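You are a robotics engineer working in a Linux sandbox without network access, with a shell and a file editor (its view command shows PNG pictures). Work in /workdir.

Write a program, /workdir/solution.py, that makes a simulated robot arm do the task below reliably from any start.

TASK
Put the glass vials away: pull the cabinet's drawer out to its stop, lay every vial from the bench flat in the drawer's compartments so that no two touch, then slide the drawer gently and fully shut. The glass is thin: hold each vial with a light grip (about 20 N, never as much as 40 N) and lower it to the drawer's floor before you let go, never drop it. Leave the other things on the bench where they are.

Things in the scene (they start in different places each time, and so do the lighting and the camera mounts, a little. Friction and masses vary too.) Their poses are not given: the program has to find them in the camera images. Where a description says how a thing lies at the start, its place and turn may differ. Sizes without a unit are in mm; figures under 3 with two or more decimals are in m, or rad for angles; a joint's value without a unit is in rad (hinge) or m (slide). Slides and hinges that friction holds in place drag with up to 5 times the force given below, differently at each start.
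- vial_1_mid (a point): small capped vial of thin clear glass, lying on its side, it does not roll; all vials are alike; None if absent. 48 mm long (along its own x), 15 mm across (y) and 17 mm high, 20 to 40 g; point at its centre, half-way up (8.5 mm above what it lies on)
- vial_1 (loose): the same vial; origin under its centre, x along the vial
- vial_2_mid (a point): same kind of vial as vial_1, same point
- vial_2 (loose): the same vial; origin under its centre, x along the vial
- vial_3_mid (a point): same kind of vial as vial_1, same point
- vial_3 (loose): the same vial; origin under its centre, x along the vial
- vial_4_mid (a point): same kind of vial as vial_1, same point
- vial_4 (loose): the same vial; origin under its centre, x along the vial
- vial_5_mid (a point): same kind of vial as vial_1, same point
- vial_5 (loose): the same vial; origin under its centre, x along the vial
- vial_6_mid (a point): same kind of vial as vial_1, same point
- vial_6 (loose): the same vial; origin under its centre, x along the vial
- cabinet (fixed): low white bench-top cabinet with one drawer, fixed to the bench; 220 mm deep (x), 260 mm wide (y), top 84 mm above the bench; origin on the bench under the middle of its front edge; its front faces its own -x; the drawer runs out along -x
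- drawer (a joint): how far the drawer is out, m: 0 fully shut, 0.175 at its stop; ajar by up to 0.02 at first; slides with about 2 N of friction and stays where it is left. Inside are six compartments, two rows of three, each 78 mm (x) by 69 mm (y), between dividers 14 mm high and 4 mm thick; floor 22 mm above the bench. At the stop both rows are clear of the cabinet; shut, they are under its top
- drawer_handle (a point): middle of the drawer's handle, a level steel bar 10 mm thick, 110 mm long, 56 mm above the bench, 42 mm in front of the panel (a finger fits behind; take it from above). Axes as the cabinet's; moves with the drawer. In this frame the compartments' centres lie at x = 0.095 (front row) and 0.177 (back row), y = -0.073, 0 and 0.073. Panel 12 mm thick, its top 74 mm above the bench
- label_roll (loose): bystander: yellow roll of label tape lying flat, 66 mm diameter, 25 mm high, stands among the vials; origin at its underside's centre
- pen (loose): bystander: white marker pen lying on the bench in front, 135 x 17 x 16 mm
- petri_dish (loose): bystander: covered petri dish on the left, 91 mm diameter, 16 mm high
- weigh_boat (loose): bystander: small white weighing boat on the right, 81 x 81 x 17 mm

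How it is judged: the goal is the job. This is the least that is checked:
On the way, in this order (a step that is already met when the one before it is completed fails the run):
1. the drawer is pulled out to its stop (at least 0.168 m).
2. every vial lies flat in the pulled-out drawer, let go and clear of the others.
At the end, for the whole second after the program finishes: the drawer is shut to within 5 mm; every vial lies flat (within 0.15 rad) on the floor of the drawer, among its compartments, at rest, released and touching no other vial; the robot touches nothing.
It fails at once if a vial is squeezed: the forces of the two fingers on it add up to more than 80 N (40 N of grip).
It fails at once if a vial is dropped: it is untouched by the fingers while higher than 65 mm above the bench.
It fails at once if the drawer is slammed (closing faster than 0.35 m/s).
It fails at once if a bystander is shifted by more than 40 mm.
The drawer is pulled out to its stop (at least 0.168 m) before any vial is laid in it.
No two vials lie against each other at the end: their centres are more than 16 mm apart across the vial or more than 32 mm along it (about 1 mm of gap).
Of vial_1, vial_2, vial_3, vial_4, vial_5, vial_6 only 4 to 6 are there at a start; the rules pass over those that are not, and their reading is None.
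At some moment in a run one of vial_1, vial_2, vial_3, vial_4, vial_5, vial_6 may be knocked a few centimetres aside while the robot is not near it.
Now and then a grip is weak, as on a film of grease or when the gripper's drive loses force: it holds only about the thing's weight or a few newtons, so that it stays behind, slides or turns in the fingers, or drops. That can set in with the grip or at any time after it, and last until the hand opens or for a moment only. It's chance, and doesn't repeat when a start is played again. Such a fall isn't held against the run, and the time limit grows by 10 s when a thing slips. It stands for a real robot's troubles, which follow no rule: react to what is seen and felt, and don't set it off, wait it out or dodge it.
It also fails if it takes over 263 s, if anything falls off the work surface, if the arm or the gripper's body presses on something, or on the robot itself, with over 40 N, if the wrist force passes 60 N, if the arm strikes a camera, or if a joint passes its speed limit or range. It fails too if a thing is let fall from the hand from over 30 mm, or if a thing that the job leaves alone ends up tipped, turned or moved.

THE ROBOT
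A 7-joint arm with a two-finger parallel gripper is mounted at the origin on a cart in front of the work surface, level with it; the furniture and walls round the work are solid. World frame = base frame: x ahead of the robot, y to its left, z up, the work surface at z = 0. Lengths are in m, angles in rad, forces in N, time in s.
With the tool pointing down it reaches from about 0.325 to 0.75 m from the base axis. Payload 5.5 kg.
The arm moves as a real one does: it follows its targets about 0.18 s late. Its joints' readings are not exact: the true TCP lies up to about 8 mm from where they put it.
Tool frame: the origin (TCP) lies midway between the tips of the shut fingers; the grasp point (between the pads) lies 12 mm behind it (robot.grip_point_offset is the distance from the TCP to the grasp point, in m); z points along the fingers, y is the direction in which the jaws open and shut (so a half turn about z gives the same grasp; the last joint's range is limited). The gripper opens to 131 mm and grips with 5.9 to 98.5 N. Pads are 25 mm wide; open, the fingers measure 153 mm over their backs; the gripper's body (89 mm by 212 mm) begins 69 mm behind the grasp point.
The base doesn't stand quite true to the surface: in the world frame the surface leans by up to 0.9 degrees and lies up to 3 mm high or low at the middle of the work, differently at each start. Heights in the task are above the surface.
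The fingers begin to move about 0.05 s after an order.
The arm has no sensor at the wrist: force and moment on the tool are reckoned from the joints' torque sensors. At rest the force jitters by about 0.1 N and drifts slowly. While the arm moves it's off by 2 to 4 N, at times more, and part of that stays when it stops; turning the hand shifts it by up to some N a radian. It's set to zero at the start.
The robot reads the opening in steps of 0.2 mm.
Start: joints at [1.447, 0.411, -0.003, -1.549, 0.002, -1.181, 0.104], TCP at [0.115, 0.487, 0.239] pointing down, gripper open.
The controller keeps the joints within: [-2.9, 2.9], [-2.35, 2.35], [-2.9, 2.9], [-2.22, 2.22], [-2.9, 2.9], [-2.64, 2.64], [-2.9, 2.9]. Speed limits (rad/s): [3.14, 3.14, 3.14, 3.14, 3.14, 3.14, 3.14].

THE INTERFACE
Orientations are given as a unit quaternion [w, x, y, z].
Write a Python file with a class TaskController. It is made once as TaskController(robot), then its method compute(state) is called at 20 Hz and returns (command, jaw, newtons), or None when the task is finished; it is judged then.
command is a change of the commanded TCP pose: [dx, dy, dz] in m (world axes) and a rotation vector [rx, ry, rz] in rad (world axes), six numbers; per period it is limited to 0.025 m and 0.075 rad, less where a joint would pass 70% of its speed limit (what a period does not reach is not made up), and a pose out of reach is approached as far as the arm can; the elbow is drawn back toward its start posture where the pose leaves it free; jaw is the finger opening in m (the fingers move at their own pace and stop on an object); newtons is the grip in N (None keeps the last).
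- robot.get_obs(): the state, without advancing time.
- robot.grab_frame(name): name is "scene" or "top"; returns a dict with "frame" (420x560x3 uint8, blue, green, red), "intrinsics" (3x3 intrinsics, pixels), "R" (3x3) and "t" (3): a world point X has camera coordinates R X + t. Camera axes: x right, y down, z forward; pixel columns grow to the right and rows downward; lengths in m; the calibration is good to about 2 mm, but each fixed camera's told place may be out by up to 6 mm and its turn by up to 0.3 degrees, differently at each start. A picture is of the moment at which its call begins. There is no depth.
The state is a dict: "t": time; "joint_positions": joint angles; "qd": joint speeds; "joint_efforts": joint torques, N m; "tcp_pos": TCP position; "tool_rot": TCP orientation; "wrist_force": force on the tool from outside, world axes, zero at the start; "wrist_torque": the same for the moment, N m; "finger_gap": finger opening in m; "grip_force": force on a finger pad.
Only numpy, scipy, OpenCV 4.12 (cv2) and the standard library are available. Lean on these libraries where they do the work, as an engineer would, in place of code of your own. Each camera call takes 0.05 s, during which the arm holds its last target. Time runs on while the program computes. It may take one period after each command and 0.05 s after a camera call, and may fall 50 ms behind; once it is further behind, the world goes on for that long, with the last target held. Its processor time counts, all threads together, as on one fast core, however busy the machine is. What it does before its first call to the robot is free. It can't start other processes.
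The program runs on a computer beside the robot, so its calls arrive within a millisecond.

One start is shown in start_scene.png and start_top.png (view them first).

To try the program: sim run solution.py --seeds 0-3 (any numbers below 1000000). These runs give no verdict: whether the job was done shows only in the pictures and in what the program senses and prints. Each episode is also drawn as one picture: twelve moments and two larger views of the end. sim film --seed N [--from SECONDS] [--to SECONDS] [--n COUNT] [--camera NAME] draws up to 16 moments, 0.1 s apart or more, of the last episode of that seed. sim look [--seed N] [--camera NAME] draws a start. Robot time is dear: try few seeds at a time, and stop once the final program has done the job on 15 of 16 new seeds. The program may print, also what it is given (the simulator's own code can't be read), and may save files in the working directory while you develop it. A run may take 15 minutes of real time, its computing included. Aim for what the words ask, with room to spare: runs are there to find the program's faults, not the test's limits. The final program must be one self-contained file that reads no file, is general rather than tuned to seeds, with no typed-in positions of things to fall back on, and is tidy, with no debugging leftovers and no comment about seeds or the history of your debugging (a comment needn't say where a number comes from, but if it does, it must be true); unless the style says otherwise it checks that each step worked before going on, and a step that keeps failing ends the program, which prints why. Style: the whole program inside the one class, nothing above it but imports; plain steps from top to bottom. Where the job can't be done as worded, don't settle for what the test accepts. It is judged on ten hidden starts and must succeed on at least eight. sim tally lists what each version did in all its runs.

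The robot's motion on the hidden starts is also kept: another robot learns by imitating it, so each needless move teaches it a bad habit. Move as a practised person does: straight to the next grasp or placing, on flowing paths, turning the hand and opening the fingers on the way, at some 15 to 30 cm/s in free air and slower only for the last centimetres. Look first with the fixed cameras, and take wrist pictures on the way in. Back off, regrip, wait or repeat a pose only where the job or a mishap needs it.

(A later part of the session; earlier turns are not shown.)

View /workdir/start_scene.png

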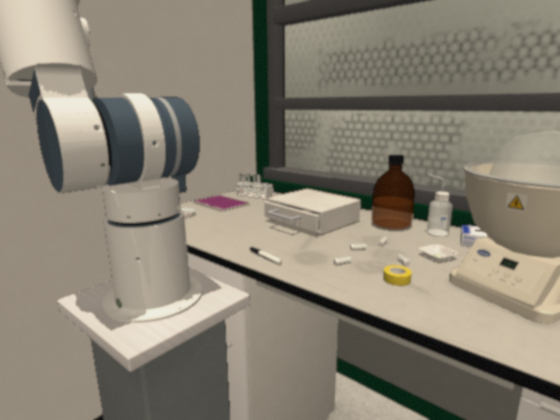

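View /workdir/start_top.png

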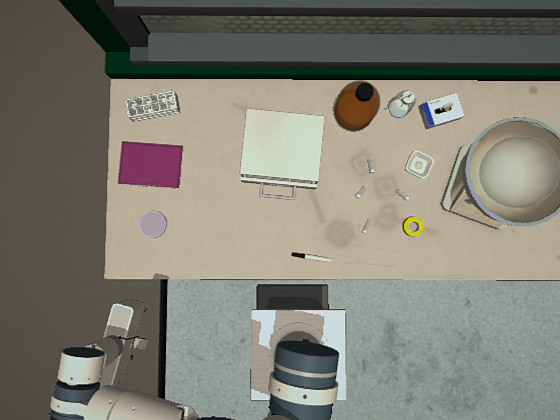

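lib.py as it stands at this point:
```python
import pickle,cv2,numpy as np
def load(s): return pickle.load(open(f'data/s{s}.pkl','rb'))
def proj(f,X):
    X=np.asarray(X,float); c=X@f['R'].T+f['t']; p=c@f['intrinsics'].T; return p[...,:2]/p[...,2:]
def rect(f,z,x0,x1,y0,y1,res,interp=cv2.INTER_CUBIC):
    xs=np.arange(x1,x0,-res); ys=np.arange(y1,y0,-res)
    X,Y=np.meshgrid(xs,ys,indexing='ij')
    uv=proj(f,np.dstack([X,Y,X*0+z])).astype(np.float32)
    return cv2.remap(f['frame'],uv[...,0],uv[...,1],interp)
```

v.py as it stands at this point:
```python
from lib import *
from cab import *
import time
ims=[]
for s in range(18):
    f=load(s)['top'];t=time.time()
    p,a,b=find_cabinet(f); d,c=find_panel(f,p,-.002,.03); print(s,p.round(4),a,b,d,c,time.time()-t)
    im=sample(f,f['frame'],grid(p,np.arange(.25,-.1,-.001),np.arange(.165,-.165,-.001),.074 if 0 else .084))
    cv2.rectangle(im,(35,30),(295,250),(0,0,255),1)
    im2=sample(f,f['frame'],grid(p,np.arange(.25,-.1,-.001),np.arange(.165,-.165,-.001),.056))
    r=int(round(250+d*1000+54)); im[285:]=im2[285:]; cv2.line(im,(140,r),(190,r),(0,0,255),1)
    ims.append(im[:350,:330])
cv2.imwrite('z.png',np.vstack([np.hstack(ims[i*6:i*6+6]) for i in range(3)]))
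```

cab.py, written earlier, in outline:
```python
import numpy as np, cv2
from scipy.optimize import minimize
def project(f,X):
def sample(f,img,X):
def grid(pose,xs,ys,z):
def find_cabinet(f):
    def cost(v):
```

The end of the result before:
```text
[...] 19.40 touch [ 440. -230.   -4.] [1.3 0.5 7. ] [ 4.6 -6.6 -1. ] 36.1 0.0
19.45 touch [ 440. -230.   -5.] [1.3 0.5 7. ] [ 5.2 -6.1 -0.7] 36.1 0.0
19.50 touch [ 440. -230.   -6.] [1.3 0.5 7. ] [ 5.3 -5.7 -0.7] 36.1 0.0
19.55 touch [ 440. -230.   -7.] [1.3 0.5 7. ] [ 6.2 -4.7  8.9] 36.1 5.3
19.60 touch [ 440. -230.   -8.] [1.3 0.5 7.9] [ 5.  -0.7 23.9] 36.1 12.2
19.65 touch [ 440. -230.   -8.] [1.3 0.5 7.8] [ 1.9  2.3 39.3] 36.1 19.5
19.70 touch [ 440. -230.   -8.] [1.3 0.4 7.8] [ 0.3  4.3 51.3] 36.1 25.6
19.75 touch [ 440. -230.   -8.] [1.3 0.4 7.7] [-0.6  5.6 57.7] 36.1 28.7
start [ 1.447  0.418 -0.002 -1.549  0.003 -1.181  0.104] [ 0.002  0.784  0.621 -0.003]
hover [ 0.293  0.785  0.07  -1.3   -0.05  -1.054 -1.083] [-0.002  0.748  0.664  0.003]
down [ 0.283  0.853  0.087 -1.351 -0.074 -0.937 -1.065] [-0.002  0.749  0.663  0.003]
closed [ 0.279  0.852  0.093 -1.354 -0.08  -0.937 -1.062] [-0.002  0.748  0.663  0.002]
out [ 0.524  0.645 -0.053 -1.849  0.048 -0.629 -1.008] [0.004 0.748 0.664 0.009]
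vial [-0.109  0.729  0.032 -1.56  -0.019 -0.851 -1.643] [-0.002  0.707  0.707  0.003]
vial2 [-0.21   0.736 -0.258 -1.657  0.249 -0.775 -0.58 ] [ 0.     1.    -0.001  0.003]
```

```bash
cd /workdir; cp ex.pkl ex0.pkl; cat > v.py <<'E'
from lib import *
from scipy.spatial.transform import Rotation as Rot
L,F=pickle.load(open('ex.pkl','rb'))
a=[];b=[]
for n,o,t,s in F:
    if n=='down': continue
    for f,l,h,k,dz in ((t,a,55,6,.1),(s,b,55,6,.08)):
        c=proj(f,o['tcp_pos']+[0,0,dz]); M=np.array([[k,0,h*k-c[0]*k],[0,k,h*k-c[1]*k]])
        im=cv2.warpAffine(f['frame'],M,(2*h*k,2*h*k),flags=cv2.INTER_CUBIC)
        R=Rot.from_quat(o['tool_rot'],scalar_first=True)
        P=[[0,0,0]]+[[x,y,-z] for x in(-.0445,.0445) for y in (-.106,.106) for z in(.081,)]
        for p in proj(f,R.apply(P)+o['tcp_pos']): cv2.circle(im,tuple(int(v) for v in M@[*p,1]),3,(0,0,255),-1)
        l.append(im)
cv2.imwrite('z.png',np.vstack([np.hstack(a[:3]),np.hstack(a[3:6])]))
cv2.imwrite('z2.png',np.vstack([np.hstack(b[:3]),np.hstack(b[3:6])]))
E
python3 v.py
```

View /workdir/z.png

View /workdir/z2.png

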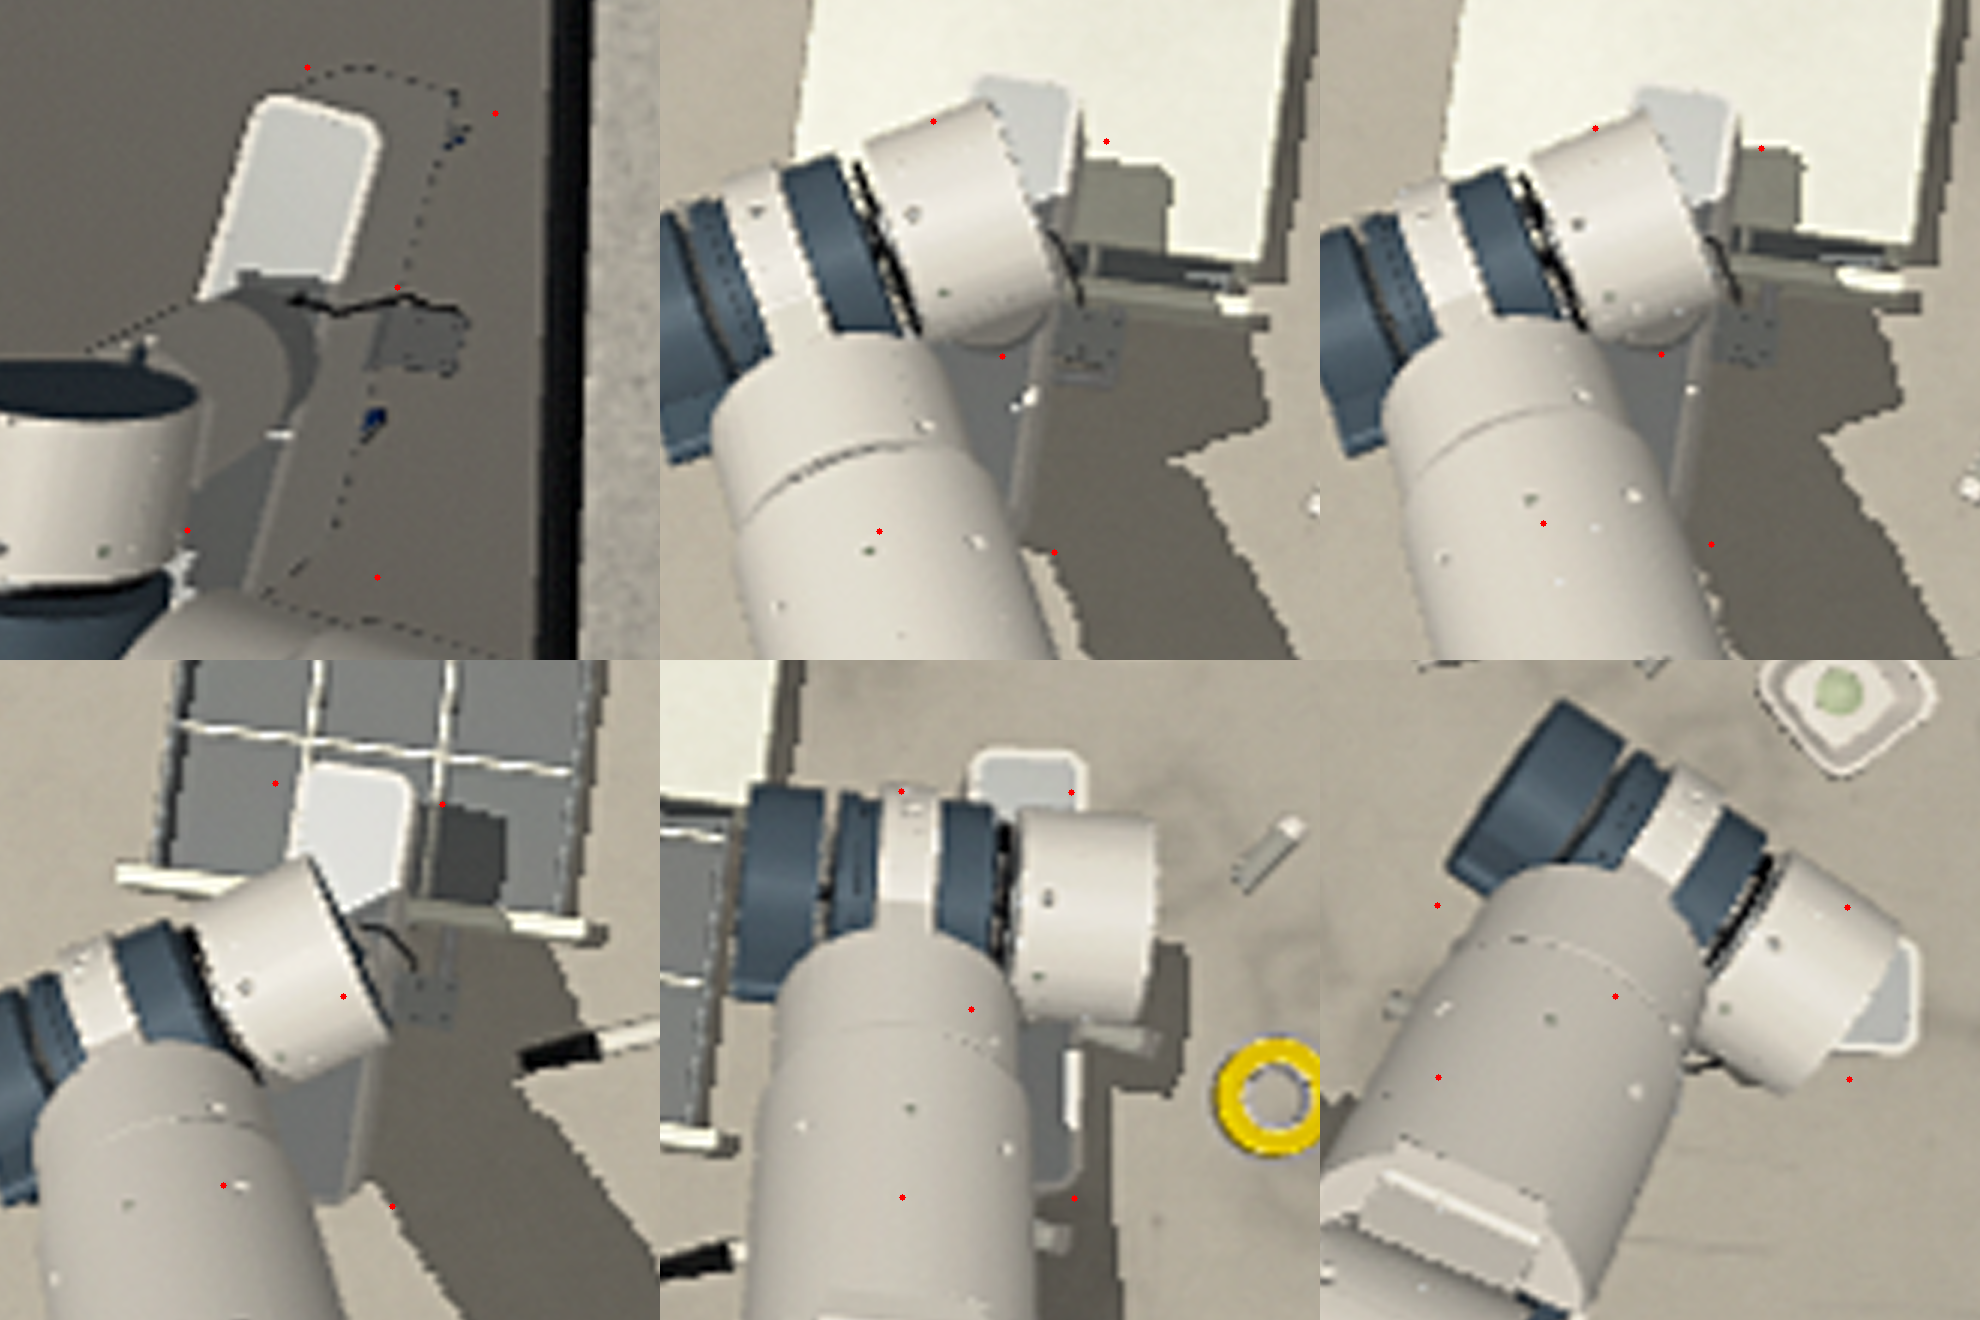

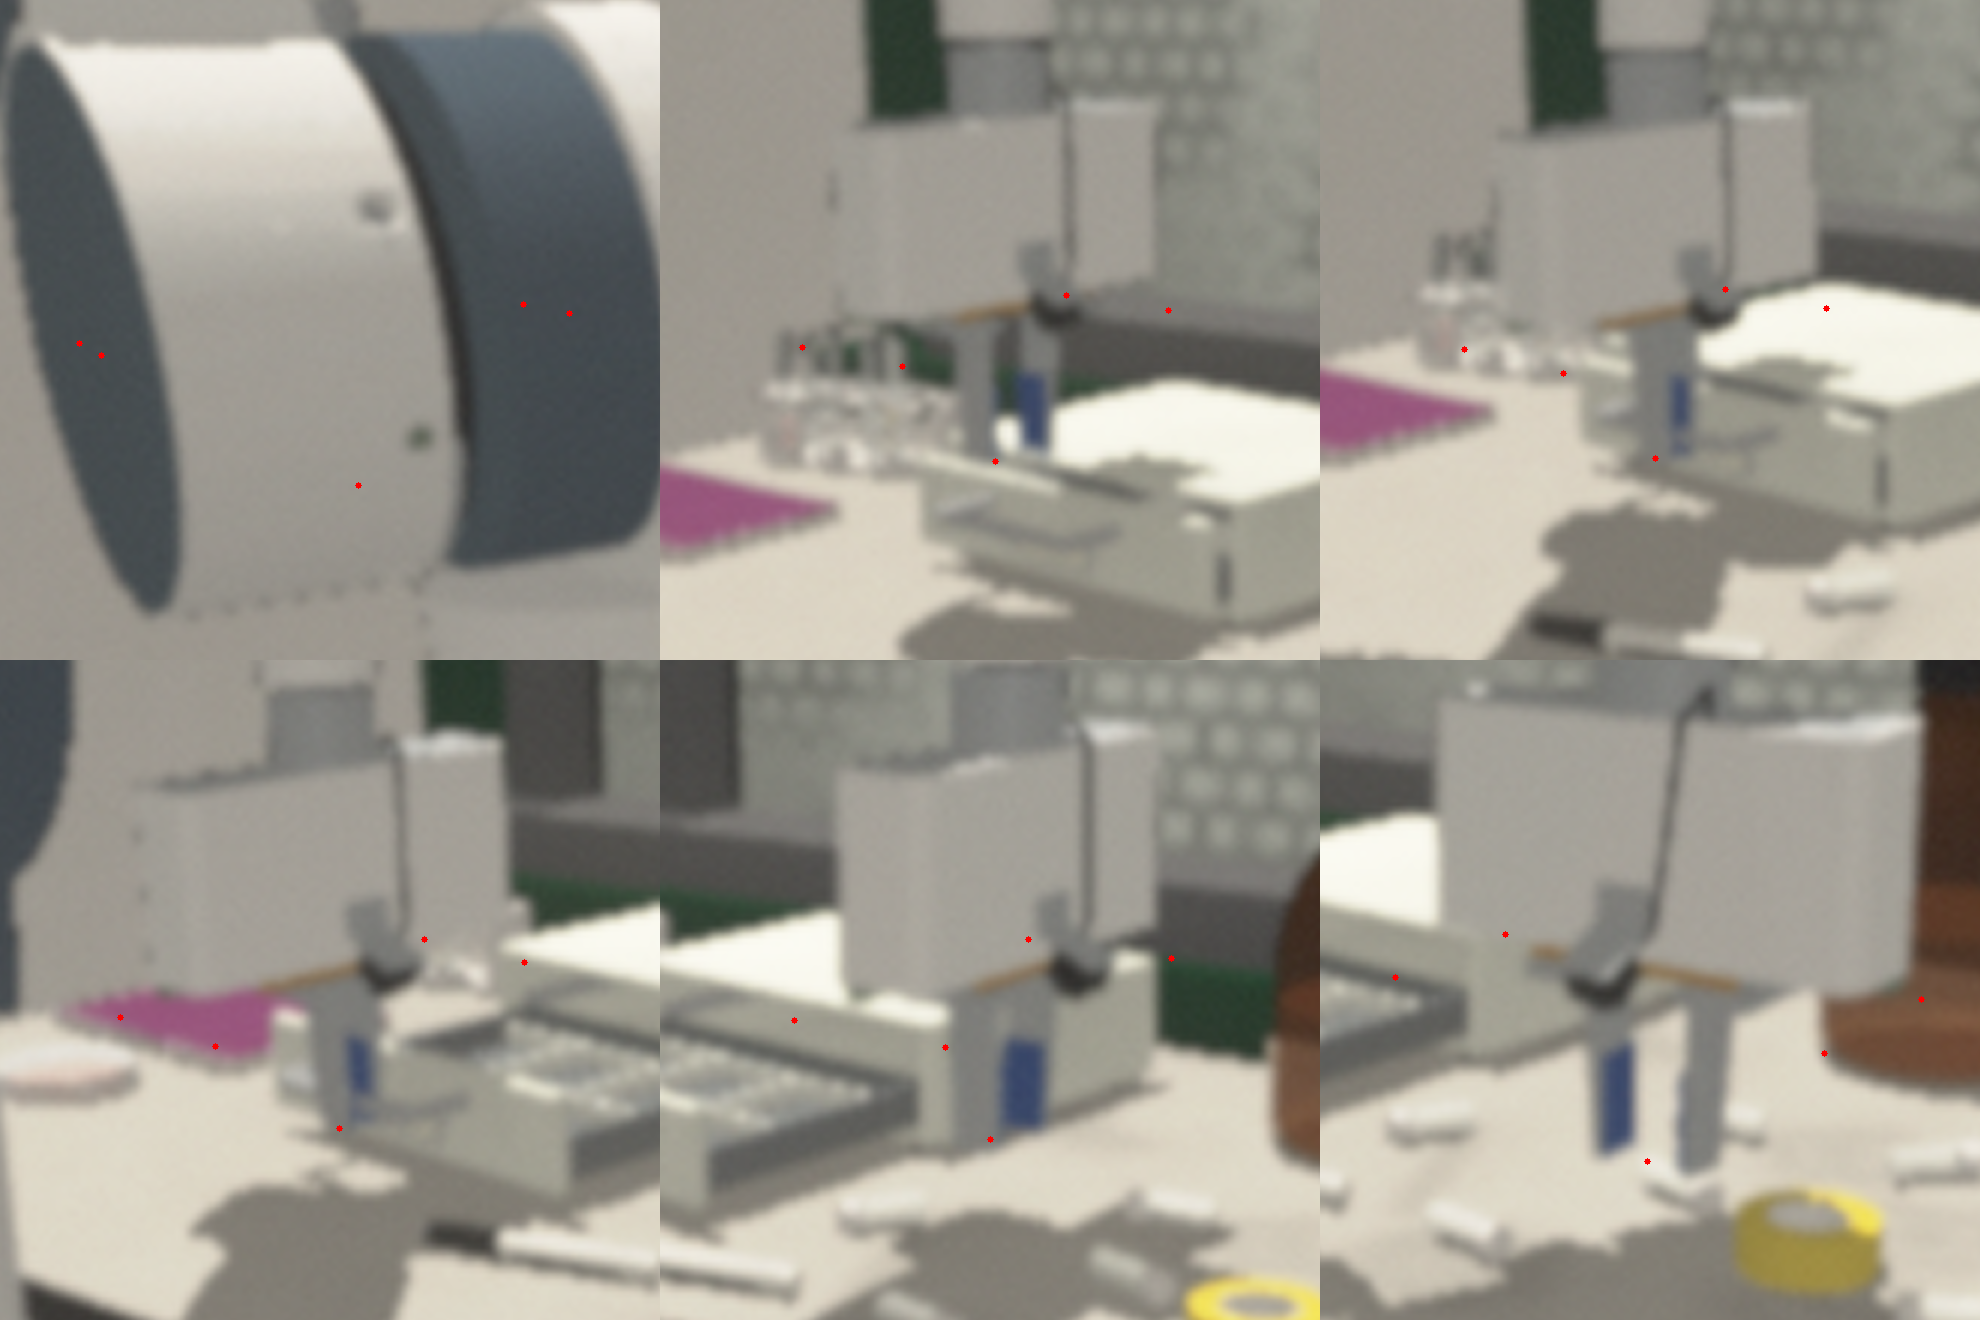

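```bash
cd /workdir; cat > v.py <<'E'
from lib import *
from cab import sample
from scipy.spatial.transform import Rotation as Rot
def handview(f,o,h,res=.0005):
    R=Rot.from_quat(o['tool_rot'],scalar_first=True)
    y,x=np.meshgrid(np.arange(.14,-.03,-res),np.arange(.08,-.08,-res),indexing='ij')
    s=1 if R.apply([0,1,0])[0]>0 else -1
    P=R.apply(np.c_[s*x.ravel(),s*y.ravel(),np.full(x.size,-h)])+o['tcp_pos']
    im=sample(f,f['frame'],P.reshape(*x.shape,3))
    cv2.rectangle(im,(160-56,68),(160+56,300),(0,0,255),1)
    return im[:340,:320]
if __name__=='__main__':
  ims=[handview(load(s)['top'],load(s)['obs'],.2) for s in range(2,18)]
  L,F=pickle.load(open('ex.pkl','rb'))
  ims+=[handview(t,o,.2) for n,o,t,s in F]; ims+=[ims[0]*0]*6
  cv2.imwrite('z.png',np.vstack([np.hstack(ims[i*6:i*6+6]) for i in range(4)]))
E
python3 v.py
```

View /workdir/z.png

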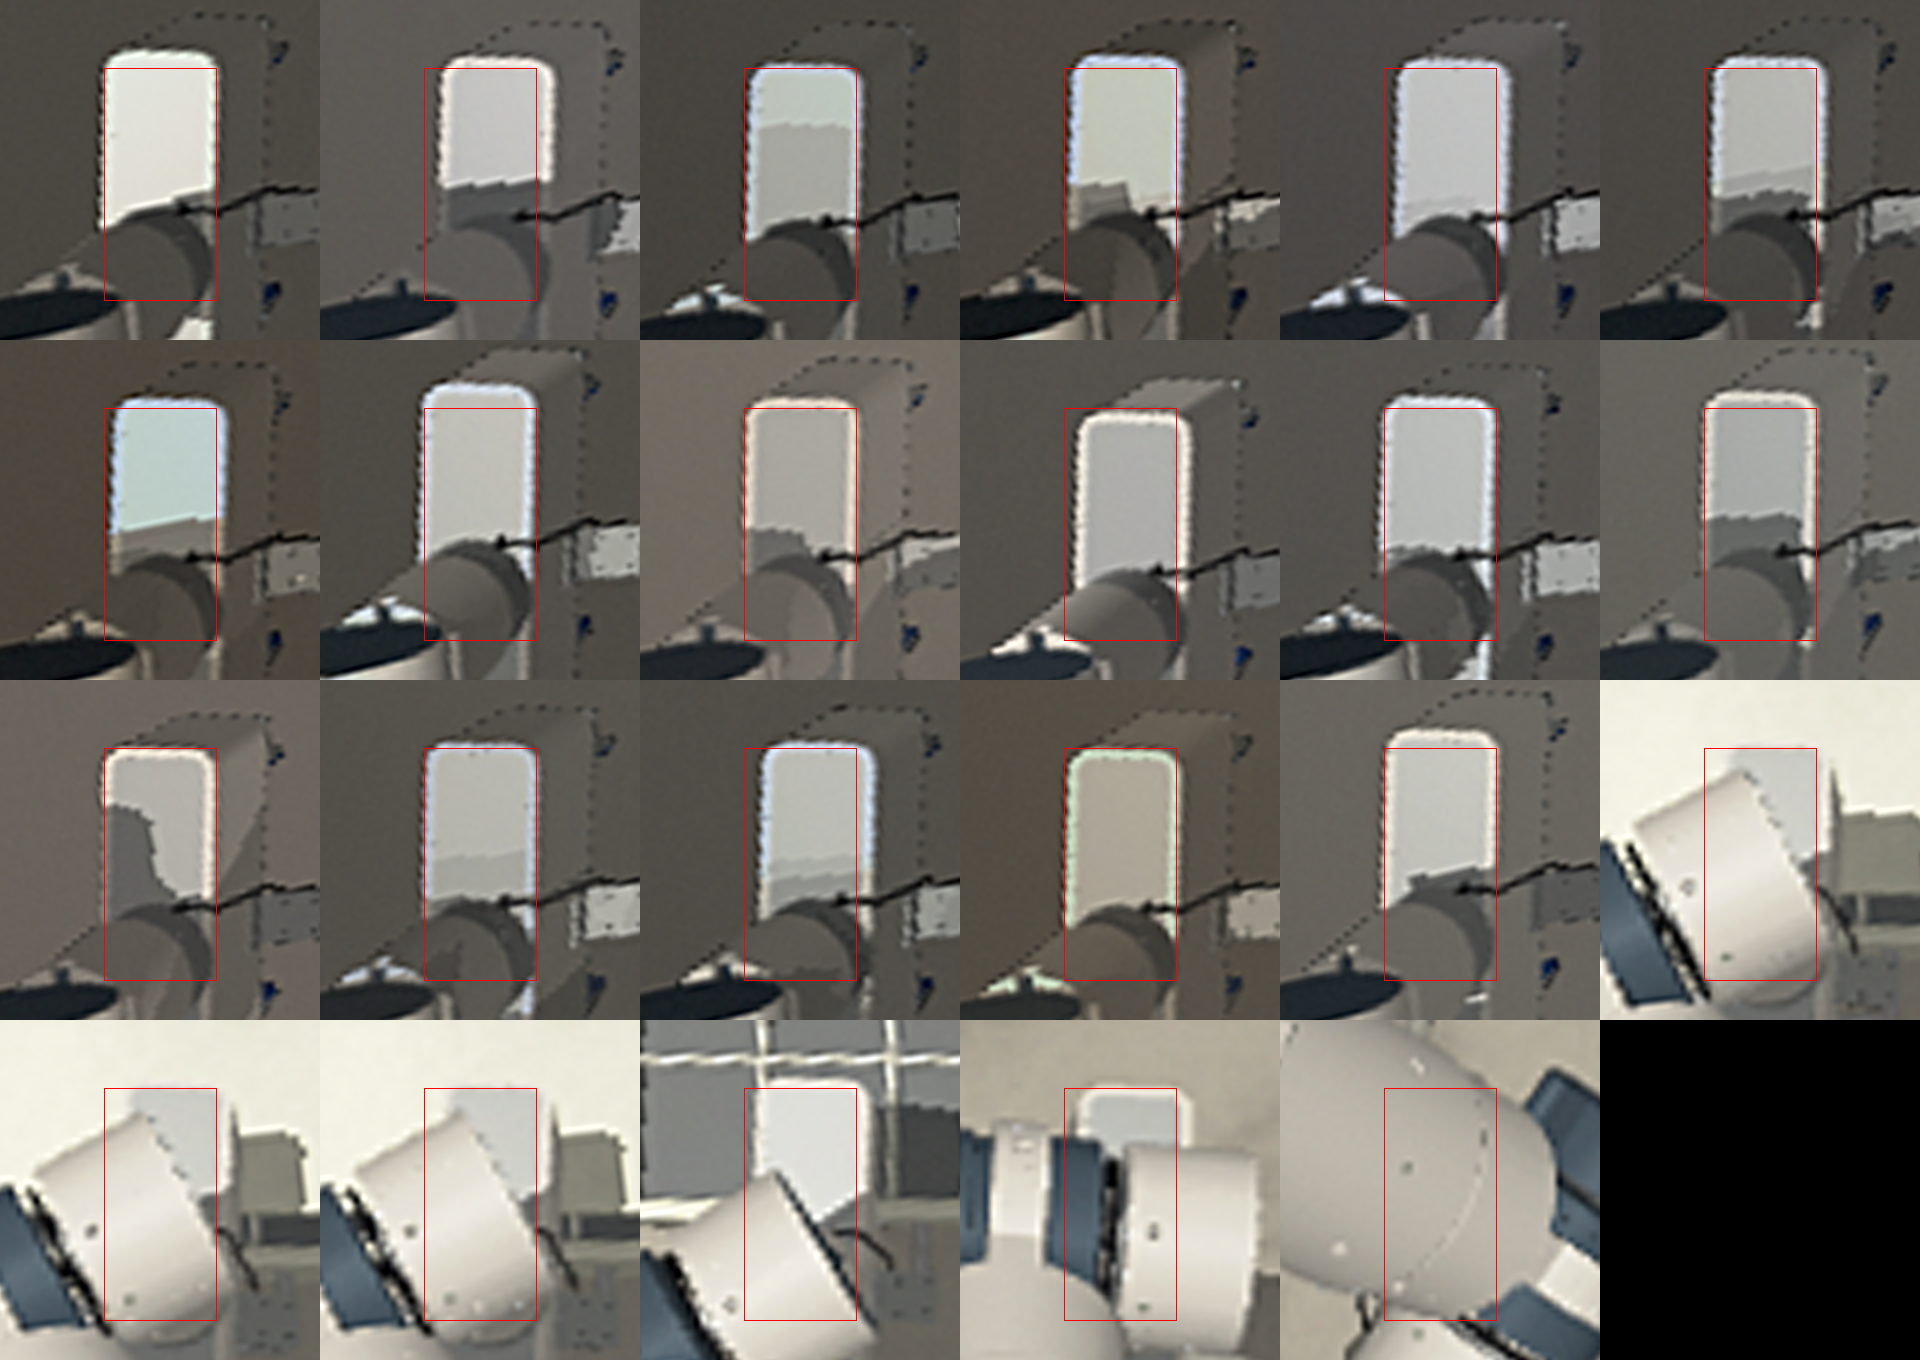

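```bash
cd /workdir; cp v.py hv.py; cat > v.py <<'E'
from lib import *
from cab import *
rows=[]
for s in range(18):
    f=load(s)['top']
    g=grid((0,0,0),np.arange(.72,.33,-.002),np.arange(.05,-.47,-.002),.0085)
    im=sample(f,f['frame'],g); L=np.log(im[...,0].astype(np.float32)+20); bg=np.log(cv2.medianBlur(im[...,0],31).astype(np.float32)+20)
    d=L-bg; e=cv2.GaussianBlur(np.abs(cv2.Laplacian(L,-1,ksize=3)),(0,0),1.5)
    n,lab,st,ce=cv2.connectedComponentsWithStats((e>.12).astype(np.uint8))
    ims=[]
    for i in range(1,n):
        if 150<st[i,4]<600:
            P=g[lab==i][:,:2]; c=P.mean(0); w,v=np.linalg.eigh(np.cov(P.T)); a=np.arctan2(v[1,1],v[0,1])
            ims.append(sample(f,f['frame'],grid((*c,a),np.linspace(-.04,.04,200),np.linspace(-.02,.02,100),.0085)))
    ims=(ims+[ims[0]*0]*6)[:6]; rows.append(np.hstack(ims))
cv2.imwrite('z.png',np.vstack([np.hstack(rows[i*3:i*3+3]) for i in range(6)]))
E
python3 v.py
```

View /workdir/z.png

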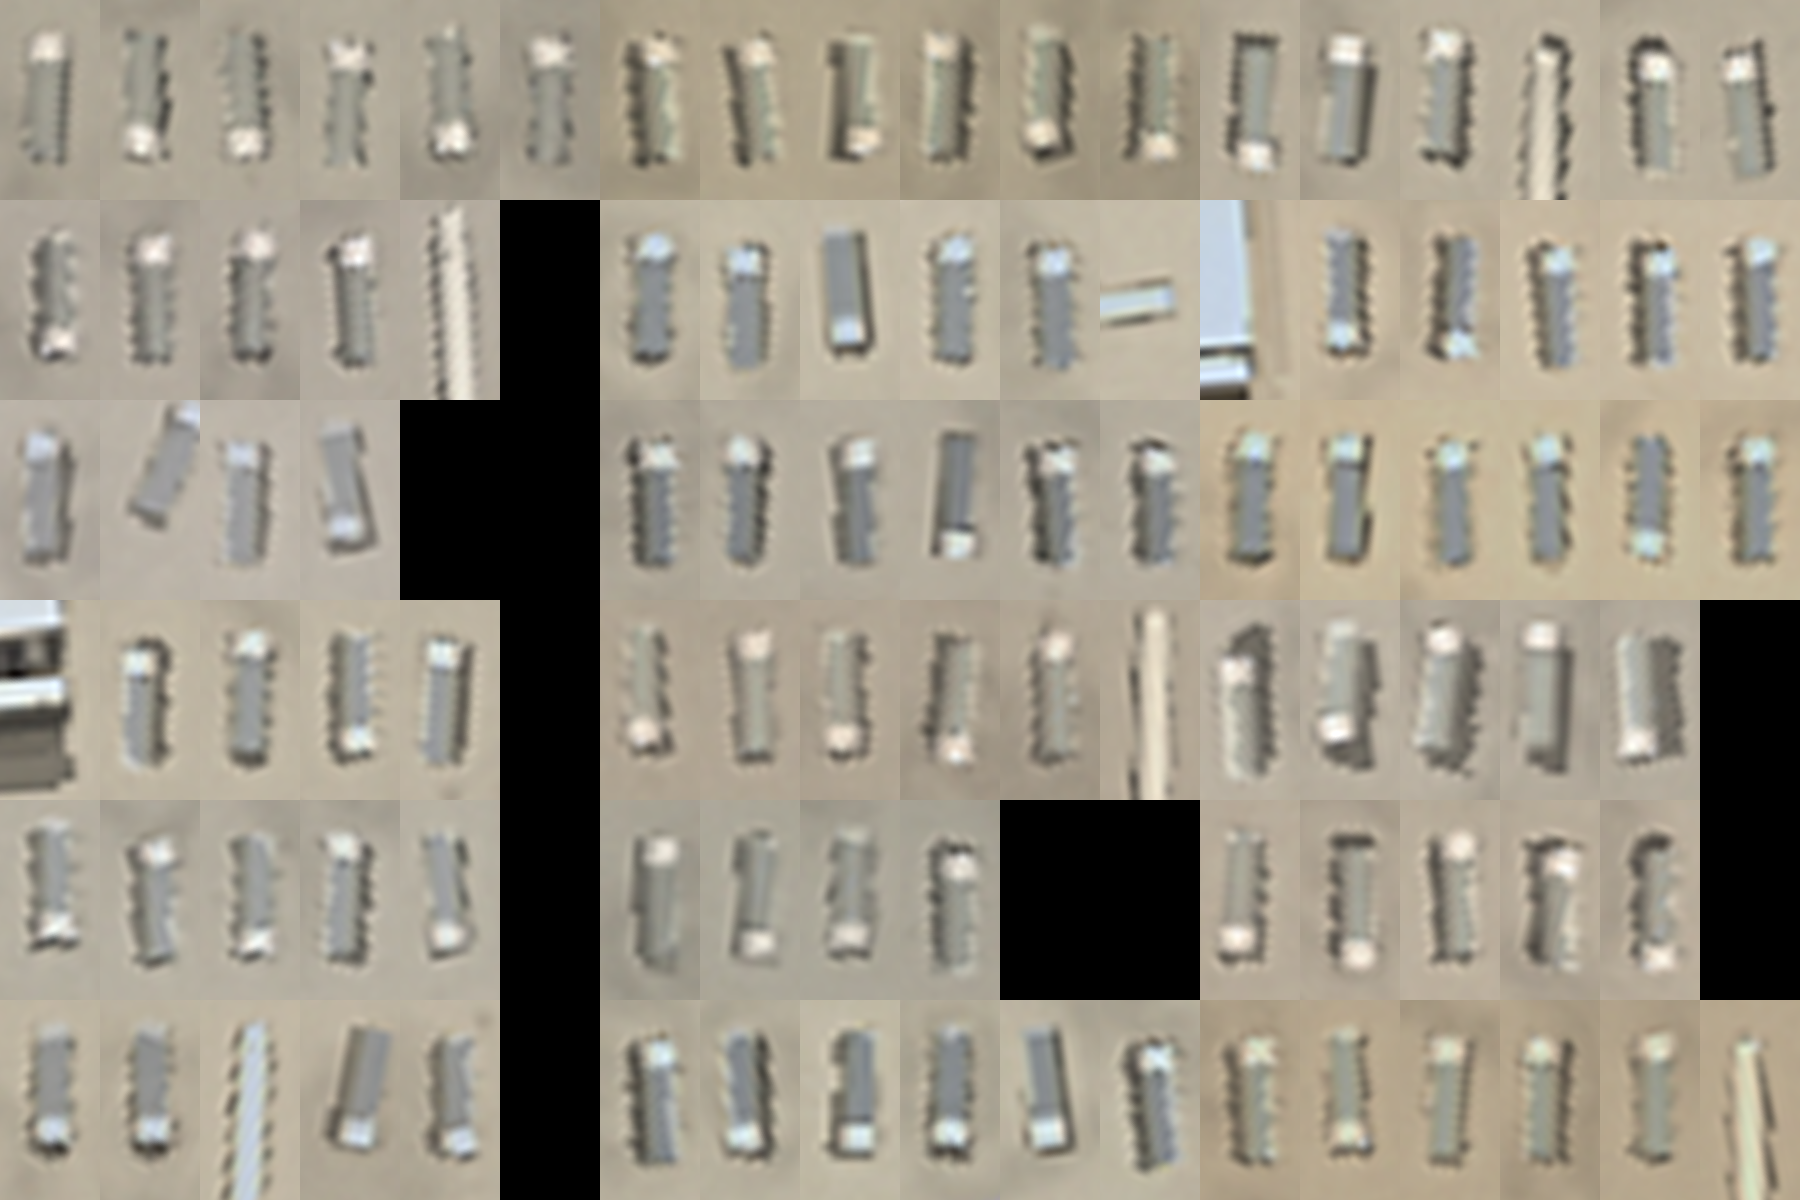

